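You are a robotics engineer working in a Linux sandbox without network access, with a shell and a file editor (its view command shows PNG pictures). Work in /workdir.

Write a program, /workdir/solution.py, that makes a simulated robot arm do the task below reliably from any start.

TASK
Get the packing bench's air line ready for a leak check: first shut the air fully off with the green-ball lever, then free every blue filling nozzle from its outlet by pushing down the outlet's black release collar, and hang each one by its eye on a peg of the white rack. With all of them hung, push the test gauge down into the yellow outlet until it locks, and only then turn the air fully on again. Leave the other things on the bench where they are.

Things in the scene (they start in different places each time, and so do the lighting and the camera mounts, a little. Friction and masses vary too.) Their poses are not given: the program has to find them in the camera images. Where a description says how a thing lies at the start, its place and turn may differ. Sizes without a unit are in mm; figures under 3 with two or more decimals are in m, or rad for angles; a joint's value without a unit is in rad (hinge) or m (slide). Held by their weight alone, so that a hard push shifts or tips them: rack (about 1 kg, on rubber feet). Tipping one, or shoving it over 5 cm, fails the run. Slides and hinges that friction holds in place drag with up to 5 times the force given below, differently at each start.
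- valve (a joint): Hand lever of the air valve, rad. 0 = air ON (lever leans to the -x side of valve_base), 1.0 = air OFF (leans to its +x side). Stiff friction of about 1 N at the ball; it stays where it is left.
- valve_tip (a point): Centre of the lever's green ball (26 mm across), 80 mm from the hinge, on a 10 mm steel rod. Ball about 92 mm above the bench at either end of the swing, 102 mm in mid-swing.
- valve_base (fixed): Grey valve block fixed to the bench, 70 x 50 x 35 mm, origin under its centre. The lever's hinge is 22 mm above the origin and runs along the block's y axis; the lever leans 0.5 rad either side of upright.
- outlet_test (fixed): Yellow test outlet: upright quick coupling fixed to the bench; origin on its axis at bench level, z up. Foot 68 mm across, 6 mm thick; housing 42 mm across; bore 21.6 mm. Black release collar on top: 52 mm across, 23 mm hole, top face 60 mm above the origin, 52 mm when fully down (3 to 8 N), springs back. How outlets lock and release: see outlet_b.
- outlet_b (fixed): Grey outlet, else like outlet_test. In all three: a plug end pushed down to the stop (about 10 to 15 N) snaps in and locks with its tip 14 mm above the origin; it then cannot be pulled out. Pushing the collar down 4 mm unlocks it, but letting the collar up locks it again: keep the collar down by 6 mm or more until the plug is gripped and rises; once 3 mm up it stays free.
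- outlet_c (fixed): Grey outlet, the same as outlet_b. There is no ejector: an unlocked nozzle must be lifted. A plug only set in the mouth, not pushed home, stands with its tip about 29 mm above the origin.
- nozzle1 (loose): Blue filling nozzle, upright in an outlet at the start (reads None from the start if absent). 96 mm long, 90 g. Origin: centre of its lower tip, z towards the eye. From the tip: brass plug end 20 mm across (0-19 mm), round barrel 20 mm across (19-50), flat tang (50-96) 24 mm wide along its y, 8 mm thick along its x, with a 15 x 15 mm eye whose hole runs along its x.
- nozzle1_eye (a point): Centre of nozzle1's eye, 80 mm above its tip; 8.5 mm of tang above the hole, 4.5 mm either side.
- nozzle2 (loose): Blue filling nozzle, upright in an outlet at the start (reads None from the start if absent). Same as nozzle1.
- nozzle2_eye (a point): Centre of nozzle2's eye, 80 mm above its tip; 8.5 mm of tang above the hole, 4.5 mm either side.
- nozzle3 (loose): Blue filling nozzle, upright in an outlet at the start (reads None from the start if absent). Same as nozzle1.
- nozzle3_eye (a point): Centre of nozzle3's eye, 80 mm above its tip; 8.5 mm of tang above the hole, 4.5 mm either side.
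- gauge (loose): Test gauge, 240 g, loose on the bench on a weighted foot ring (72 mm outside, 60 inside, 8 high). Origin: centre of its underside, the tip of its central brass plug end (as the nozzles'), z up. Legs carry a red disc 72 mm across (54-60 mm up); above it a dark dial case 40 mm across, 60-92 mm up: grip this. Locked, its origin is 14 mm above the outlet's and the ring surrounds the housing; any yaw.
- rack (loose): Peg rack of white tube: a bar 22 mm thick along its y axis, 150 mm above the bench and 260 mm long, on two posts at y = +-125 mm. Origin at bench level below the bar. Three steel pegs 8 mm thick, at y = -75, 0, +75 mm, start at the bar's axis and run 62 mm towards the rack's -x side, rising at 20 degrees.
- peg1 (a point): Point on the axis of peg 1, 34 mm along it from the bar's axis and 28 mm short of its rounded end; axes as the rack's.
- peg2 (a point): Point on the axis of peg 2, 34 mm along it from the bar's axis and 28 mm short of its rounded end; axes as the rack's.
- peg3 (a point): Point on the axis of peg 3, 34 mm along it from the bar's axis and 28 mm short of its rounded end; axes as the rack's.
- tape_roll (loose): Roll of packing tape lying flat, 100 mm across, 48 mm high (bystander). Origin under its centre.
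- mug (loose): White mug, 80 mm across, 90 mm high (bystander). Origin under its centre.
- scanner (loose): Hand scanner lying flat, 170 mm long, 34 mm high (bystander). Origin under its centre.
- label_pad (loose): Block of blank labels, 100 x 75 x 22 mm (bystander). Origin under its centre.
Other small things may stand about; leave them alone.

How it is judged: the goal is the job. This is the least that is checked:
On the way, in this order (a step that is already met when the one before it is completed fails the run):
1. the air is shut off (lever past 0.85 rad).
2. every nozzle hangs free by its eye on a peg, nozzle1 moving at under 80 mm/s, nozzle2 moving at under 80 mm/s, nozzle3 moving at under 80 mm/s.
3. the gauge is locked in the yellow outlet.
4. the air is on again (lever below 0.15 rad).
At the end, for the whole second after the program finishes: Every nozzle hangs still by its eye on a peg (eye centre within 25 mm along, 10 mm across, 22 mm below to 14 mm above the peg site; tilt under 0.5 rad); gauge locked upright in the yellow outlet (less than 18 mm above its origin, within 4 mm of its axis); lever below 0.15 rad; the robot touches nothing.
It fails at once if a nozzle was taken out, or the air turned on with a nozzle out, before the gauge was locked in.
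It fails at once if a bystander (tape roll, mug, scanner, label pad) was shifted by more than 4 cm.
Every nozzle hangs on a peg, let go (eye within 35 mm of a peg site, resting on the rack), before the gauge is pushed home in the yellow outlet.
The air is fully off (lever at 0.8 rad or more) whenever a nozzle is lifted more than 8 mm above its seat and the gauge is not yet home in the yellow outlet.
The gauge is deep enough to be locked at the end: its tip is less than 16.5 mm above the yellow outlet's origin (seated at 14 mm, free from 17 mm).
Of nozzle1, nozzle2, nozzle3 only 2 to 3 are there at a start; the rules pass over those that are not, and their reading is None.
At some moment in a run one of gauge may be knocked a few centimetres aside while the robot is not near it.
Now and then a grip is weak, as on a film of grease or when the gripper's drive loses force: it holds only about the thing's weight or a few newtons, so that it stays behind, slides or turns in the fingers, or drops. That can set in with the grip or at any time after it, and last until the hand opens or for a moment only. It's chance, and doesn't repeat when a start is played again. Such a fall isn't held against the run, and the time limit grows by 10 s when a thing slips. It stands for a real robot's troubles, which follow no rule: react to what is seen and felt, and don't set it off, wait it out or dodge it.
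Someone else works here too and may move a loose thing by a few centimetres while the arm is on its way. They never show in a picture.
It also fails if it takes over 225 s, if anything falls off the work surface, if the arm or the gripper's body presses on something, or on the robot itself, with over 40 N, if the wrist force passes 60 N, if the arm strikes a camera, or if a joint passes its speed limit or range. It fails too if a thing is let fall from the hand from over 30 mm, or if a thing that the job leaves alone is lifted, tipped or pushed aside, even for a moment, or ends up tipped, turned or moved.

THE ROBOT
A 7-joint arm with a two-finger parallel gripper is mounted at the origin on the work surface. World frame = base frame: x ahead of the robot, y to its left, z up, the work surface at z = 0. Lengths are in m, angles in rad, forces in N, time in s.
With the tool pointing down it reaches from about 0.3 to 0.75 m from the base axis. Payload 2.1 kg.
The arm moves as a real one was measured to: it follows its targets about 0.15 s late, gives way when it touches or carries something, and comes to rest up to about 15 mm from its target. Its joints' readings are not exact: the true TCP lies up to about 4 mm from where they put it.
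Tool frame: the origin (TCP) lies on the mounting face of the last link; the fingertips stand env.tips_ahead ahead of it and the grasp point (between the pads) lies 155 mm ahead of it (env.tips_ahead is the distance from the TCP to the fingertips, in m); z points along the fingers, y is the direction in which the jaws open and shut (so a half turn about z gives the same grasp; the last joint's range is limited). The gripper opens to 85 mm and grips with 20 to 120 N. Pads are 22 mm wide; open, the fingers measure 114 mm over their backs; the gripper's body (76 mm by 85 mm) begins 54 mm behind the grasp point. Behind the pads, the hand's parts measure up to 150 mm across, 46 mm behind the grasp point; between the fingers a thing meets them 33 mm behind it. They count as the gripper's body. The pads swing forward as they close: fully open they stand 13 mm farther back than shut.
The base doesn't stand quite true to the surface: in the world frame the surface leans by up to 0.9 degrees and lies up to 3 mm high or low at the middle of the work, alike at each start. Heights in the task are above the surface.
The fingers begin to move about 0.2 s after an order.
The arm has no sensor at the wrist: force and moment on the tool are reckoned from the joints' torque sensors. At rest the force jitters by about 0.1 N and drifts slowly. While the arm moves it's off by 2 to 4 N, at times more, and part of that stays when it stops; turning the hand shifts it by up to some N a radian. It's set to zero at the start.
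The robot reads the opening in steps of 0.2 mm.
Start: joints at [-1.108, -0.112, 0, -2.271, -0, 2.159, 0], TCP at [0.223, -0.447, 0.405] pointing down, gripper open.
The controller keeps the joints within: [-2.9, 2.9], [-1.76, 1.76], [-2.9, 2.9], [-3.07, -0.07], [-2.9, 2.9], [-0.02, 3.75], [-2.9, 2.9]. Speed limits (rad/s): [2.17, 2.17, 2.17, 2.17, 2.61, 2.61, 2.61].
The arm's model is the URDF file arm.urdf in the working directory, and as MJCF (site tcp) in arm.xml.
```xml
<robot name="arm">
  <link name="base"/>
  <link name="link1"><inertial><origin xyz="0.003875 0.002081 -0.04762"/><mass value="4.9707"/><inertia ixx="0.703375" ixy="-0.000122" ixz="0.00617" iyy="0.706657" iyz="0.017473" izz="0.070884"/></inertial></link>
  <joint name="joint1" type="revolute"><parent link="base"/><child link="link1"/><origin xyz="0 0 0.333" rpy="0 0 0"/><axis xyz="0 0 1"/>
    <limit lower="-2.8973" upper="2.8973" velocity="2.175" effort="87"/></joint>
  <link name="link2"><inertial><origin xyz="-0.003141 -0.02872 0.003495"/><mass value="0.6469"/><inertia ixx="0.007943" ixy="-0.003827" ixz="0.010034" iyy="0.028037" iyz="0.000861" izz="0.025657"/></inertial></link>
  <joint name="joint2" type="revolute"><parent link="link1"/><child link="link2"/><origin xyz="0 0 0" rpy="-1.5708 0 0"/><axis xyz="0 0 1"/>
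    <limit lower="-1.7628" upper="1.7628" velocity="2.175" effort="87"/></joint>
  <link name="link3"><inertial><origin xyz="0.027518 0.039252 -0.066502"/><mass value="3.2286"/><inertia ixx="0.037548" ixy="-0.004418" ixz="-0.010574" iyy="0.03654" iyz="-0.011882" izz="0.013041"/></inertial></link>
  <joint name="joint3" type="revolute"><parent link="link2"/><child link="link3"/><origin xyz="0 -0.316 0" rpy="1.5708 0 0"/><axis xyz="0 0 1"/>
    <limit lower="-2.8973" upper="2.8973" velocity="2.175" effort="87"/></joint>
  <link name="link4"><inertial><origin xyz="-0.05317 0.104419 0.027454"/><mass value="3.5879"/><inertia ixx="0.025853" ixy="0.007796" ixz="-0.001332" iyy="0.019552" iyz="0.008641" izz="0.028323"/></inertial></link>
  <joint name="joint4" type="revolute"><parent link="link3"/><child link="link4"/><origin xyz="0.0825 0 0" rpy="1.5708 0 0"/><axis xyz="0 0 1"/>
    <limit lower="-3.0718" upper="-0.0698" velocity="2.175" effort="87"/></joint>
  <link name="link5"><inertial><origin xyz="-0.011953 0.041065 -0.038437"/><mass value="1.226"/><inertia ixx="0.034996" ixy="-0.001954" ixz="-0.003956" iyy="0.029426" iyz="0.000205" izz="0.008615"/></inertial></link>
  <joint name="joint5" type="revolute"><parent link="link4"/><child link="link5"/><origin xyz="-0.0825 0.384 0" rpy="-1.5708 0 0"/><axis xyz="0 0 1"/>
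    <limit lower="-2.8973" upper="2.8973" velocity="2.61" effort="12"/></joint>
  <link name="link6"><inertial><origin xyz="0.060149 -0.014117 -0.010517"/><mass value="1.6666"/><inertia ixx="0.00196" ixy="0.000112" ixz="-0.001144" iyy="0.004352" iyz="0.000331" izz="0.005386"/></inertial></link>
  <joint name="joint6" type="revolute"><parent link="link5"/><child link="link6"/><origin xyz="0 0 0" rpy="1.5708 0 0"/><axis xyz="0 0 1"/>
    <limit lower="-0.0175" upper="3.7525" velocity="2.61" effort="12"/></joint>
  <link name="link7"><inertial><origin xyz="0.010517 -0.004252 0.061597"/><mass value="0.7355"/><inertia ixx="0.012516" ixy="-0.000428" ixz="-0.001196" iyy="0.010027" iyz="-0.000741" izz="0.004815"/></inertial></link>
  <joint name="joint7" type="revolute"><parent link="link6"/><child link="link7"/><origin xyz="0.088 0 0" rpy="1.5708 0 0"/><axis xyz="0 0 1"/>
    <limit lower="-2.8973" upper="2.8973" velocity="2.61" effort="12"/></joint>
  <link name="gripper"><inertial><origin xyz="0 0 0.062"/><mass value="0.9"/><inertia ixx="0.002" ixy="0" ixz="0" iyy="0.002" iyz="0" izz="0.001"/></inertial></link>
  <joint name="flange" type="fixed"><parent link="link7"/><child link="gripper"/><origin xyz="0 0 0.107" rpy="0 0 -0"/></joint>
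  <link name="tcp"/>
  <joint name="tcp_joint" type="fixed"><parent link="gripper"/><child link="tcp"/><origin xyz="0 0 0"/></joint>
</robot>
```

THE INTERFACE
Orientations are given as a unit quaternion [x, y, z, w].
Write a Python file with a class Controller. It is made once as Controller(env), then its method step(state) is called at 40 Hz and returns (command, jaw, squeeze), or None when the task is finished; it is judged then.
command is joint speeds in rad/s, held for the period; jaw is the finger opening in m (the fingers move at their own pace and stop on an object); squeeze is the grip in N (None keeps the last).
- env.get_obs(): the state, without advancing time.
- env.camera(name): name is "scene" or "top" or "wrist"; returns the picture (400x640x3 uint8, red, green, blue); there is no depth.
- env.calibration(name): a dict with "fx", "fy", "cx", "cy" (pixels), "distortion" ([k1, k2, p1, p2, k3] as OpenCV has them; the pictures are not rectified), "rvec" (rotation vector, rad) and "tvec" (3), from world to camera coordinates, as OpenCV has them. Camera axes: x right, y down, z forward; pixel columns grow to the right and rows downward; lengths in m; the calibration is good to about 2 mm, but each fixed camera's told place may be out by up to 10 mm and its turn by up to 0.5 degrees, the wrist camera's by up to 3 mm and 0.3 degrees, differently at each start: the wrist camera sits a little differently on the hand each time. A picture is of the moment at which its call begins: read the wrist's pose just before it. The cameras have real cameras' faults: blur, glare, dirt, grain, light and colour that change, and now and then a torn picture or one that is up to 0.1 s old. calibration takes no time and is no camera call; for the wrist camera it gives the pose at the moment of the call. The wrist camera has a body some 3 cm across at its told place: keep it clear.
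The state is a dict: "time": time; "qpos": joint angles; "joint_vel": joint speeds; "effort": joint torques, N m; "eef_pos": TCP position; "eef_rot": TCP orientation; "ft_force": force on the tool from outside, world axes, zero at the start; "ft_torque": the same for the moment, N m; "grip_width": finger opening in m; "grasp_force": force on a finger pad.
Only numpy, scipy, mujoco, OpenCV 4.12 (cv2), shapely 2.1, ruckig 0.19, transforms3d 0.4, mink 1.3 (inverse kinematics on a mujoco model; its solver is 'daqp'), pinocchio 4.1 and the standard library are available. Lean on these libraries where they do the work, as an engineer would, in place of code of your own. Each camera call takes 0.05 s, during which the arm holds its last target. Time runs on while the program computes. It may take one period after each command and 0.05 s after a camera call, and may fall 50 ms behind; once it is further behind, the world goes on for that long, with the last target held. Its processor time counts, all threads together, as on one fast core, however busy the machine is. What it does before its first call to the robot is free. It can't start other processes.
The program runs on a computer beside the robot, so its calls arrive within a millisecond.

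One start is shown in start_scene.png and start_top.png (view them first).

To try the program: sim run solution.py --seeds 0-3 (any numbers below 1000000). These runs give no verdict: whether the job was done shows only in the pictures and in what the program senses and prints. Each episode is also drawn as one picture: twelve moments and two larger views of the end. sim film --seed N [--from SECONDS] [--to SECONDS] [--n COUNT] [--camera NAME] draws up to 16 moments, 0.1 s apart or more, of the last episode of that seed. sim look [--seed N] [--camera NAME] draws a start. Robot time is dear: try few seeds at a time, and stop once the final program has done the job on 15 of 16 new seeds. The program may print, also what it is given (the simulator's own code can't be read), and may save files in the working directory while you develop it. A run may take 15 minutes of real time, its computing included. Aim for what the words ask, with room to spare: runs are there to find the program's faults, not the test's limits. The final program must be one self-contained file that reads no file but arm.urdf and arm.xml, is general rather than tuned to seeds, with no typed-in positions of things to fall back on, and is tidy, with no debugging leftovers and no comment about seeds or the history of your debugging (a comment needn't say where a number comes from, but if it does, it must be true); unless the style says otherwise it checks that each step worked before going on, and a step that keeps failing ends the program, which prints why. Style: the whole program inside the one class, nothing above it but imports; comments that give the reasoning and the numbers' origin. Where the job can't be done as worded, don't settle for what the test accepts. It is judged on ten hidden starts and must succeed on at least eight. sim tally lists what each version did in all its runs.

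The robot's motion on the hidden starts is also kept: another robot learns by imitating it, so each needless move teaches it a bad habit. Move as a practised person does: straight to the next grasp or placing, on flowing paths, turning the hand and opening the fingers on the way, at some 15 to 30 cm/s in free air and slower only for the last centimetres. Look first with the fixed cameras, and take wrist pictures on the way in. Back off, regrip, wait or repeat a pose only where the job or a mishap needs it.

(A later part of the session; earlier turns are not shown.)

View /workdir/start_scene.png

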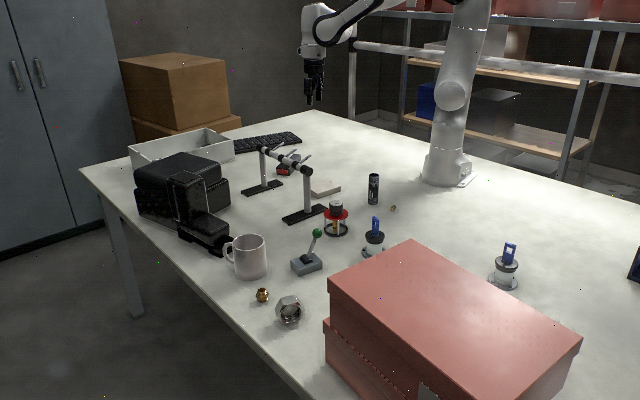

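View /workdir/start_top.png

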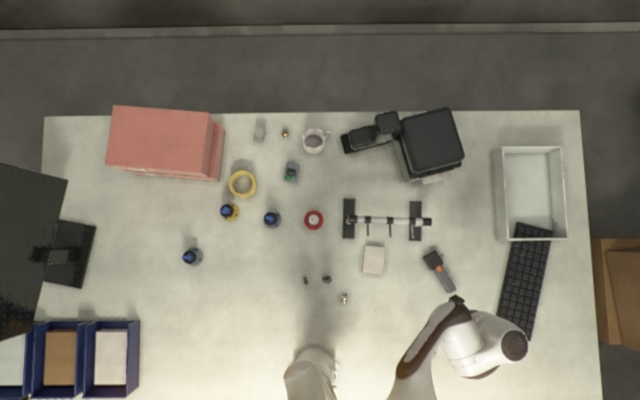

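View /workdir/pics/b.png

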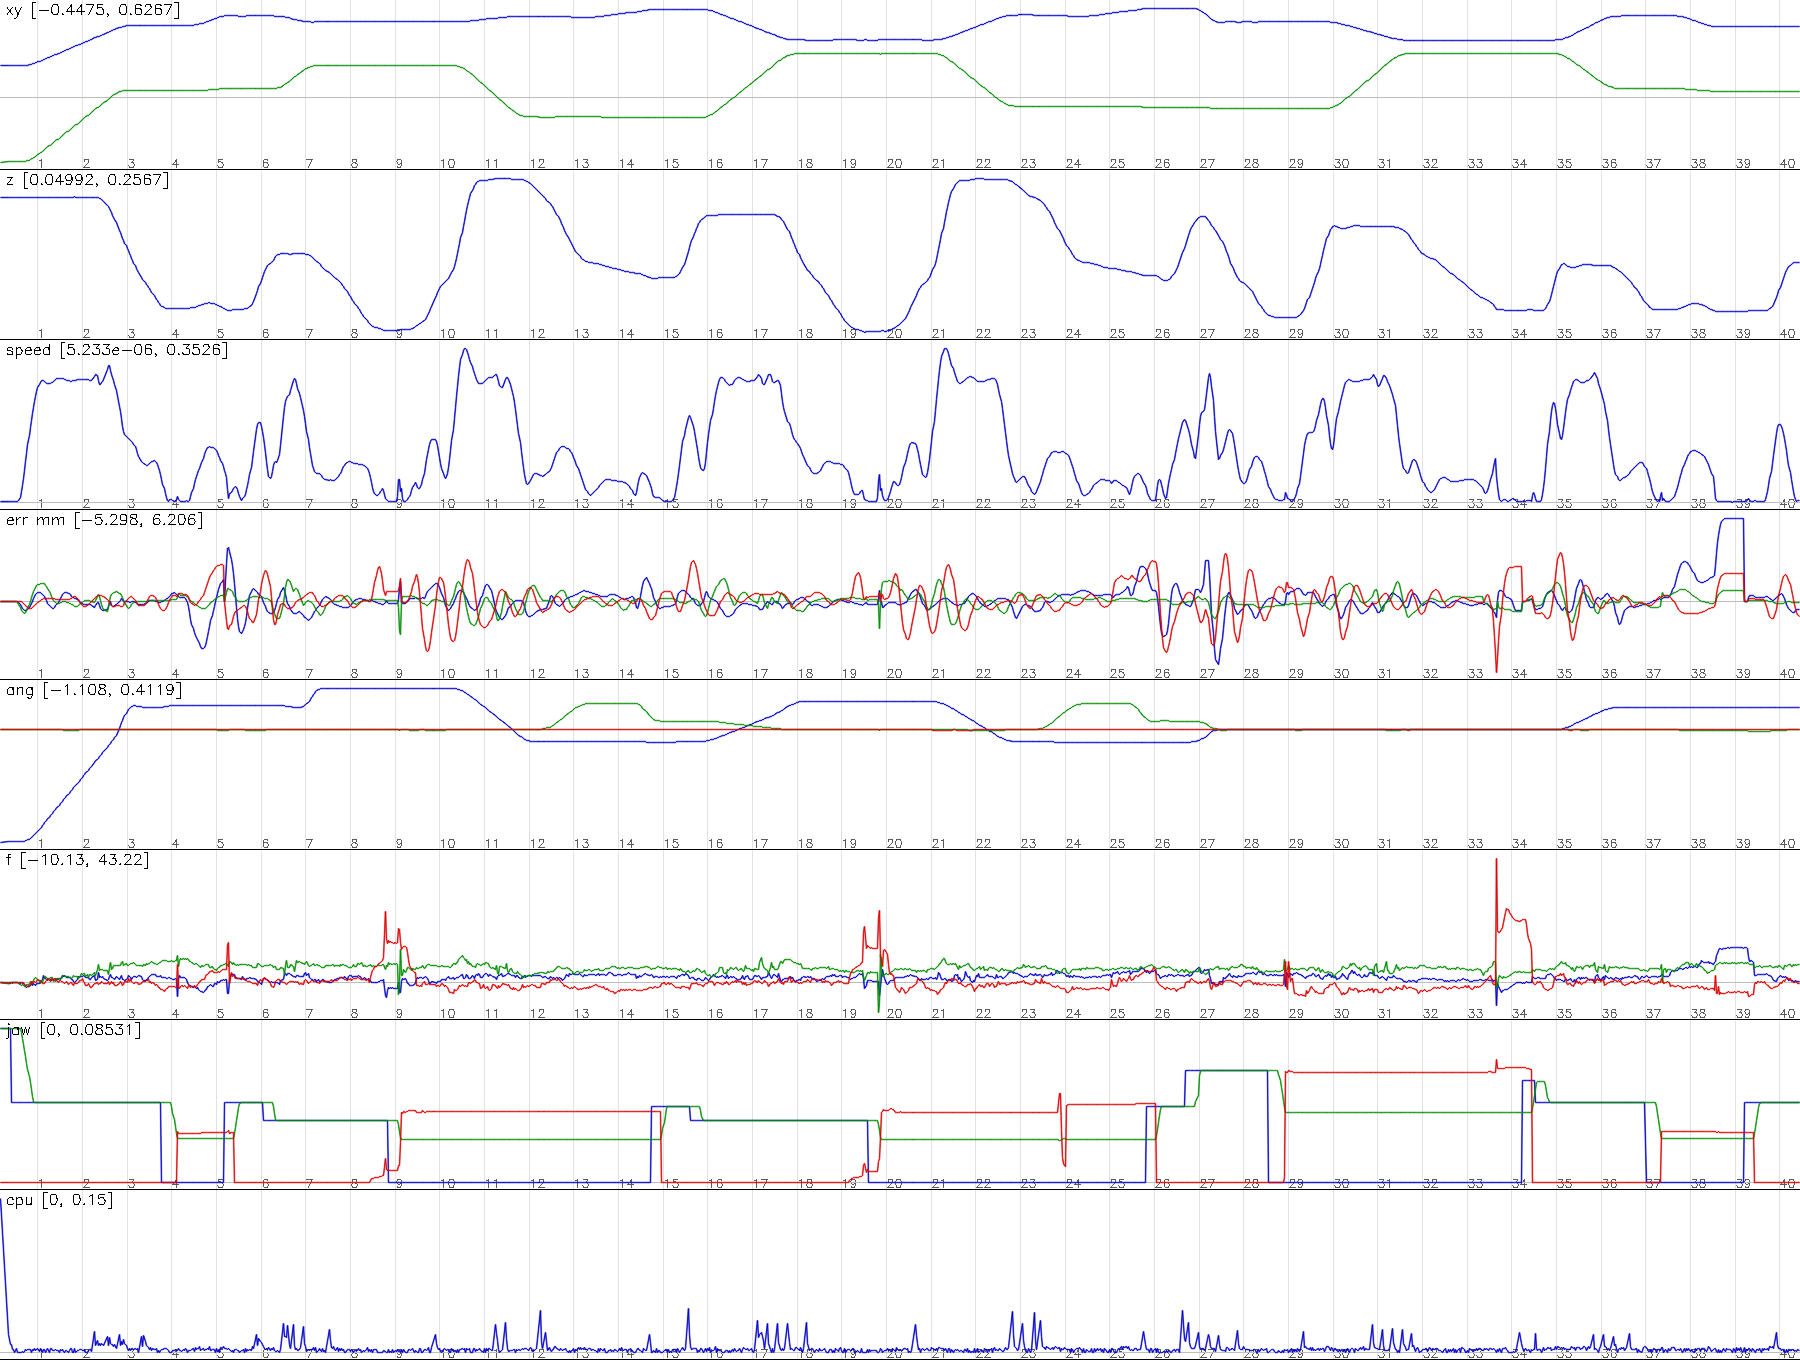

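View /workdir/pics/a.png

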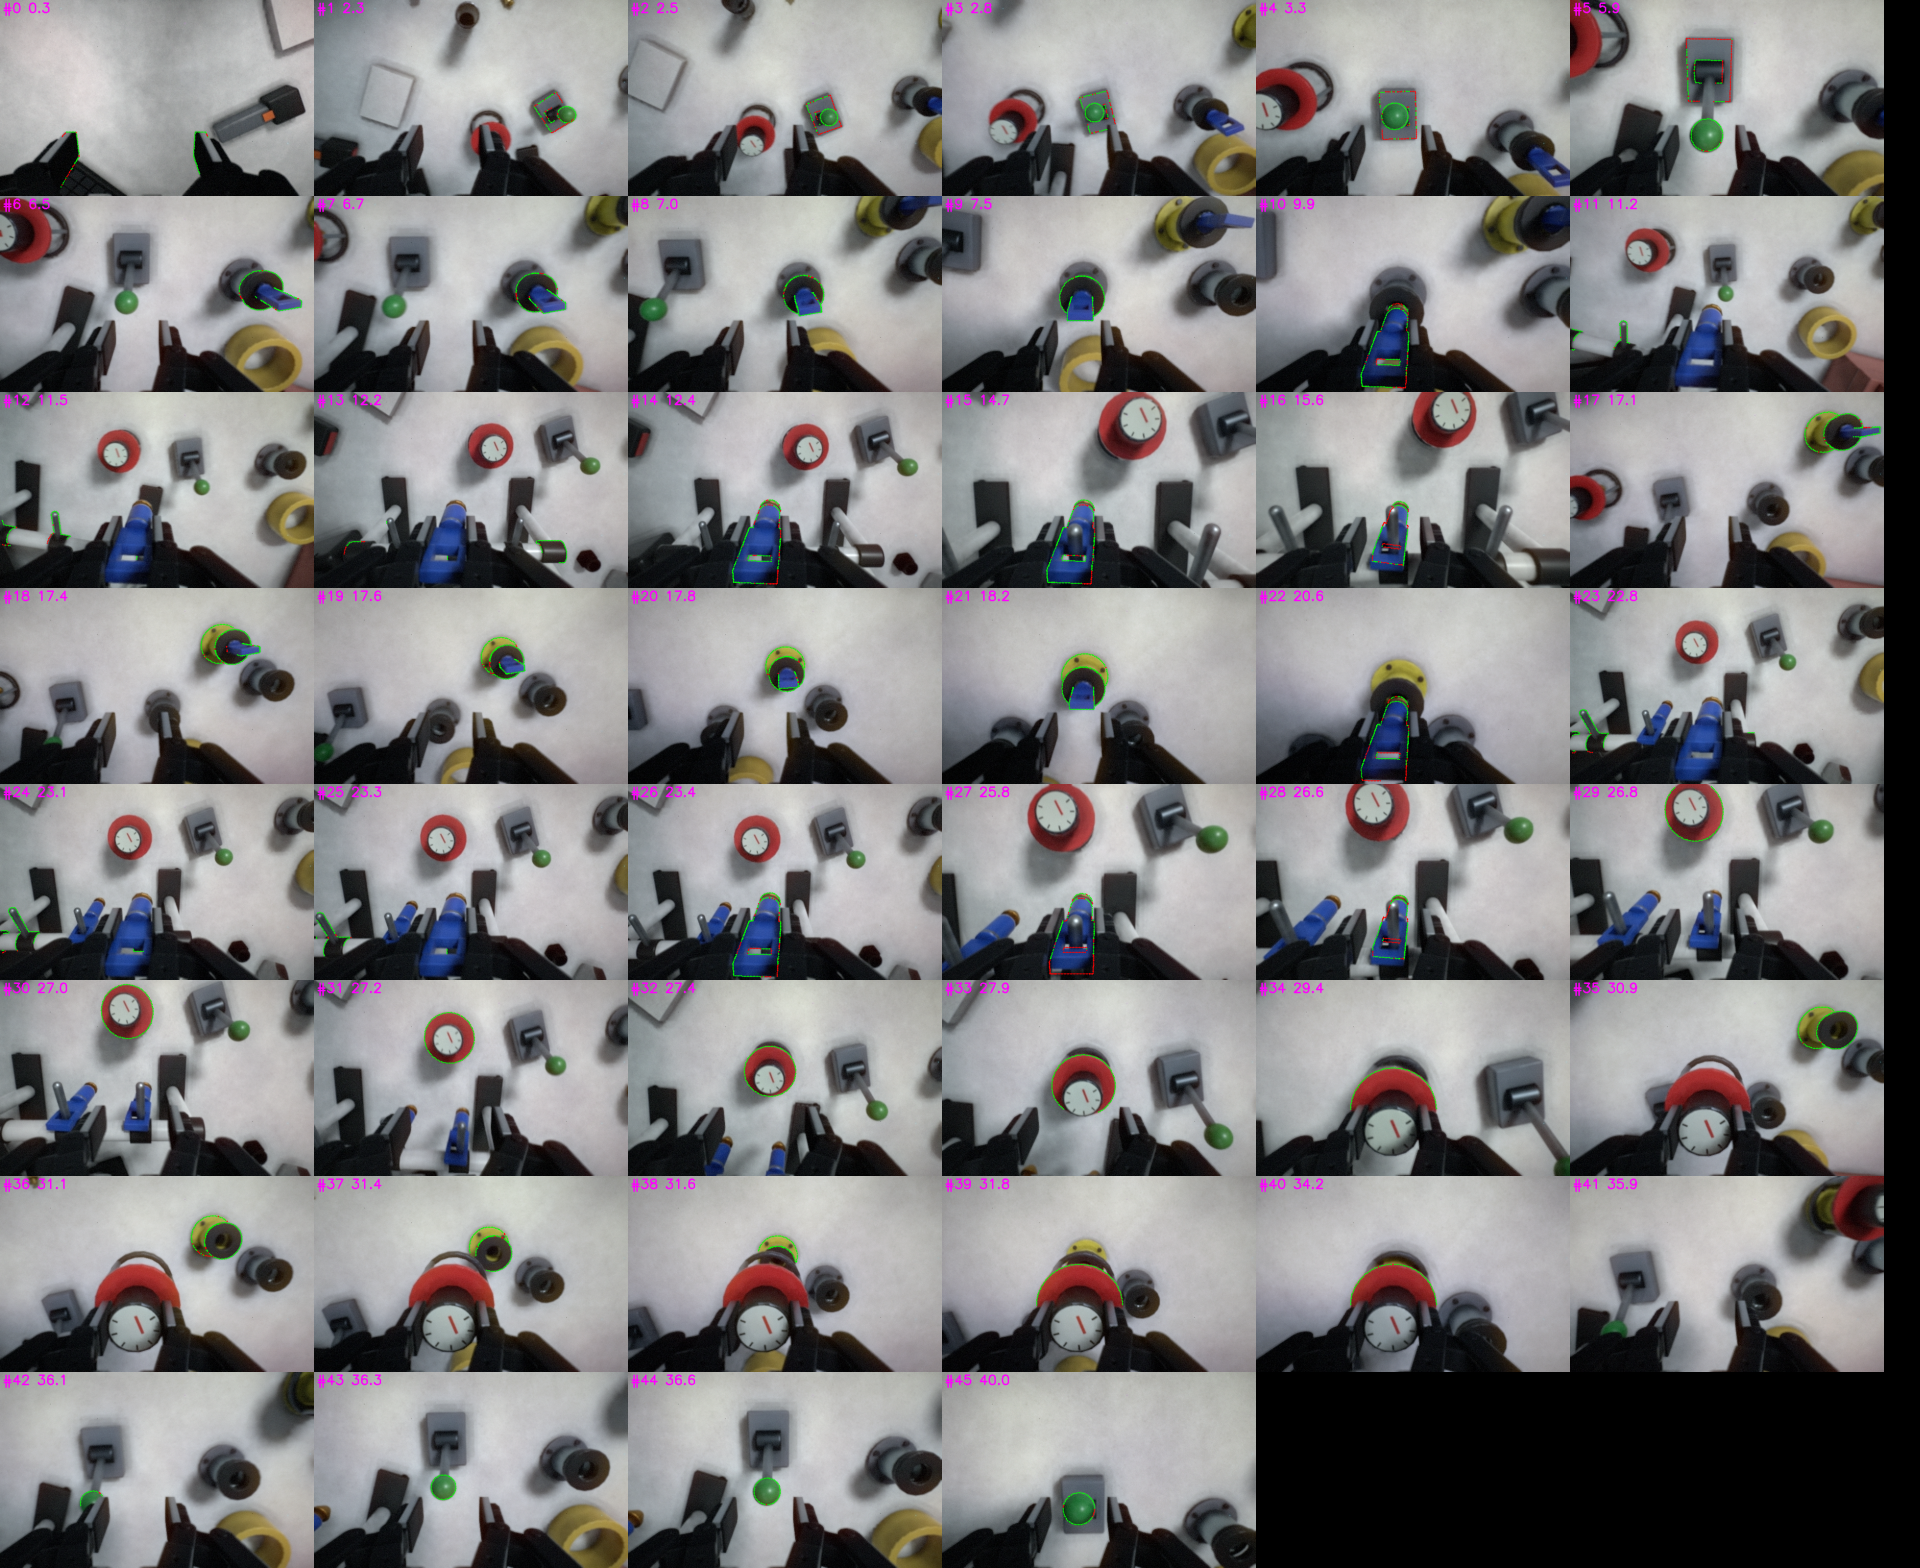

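```bash
cd /workdir; python3 dev/rep.py 2 10.4 17 | cut -c1-130; cp pics/a.png pics/c.png; cp pics/b.png pics/d.png; python3 dev/rep.py 4 34 40 | cut -c1-130
```

View /workdir/pics/c.png

View /workdir/pics/d.png

View /workdir/pics/a.png

```text
mount [ 1.7 -0.9  0.7]
 12.2 #10 rack   1 v0.28 est [ 547.9 -301.   163.4] [-3.7 -0.2 -0.5] fit-est [-0.5  2.6  0.5] 0.97 n111 sq [ 0.3 -1.6 -4.4  0.9  2
 12.4 #11 rack   1 v0.27 est [ 548.  -300.7  163.3] [-3.7 -0.2 -0.5] fit-est [-0.1  1.8  0.3] 0.91 n120 sq [ 0.3 -1.5 -4.4  0.9  2
 12.6 #12 rack   1 v0.27 est [ 548.1 -300.2  163. ] [-3.7 -0.1 -0.4] fit-est [ 0.4  1.1 -0.3] 0.94 n195 sq [ 0.6 -1.3 -4.5  1.1  3
 13.2 #13 rack   1 v0.06 est [ 548.3 -299.3  163.1] [-3.7 -0.1 -0.4] fit-est [ 0.6 -0.2 -0.5] 0.97 n79 sq [ 0.7 -1.1 -5.2  0.9  2.
mount [-0.7 -0.6  2.9]
 34.8 #36 rack   1 v0.28 est [ 564.5 -121.6  162.3] [-10.2  -0.5  -0.5] fit-est [-0.3 -0.8  0.1] 0.91 n49 sq [ 4.5 -0.3 -1.1  1.1 
 35.1 #37 rack   1 v0.25 est [ 564.5 -121.7  162.3] [-10.1  -0.5  -0.5] fit-est [-0.3  0.5  0.9] 0.86 n23 sq [ 4.5 -0.3 -1.1  1.1 
 35.6 #38 rack   0 v0.05 est [ 564.5 -121.7  162.3] [-10.1  -0.5  -0.5] fit-est None None sq [ 4.5 -0.3 -1.1  1.1  9.3 -4.1] sz-0.
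```

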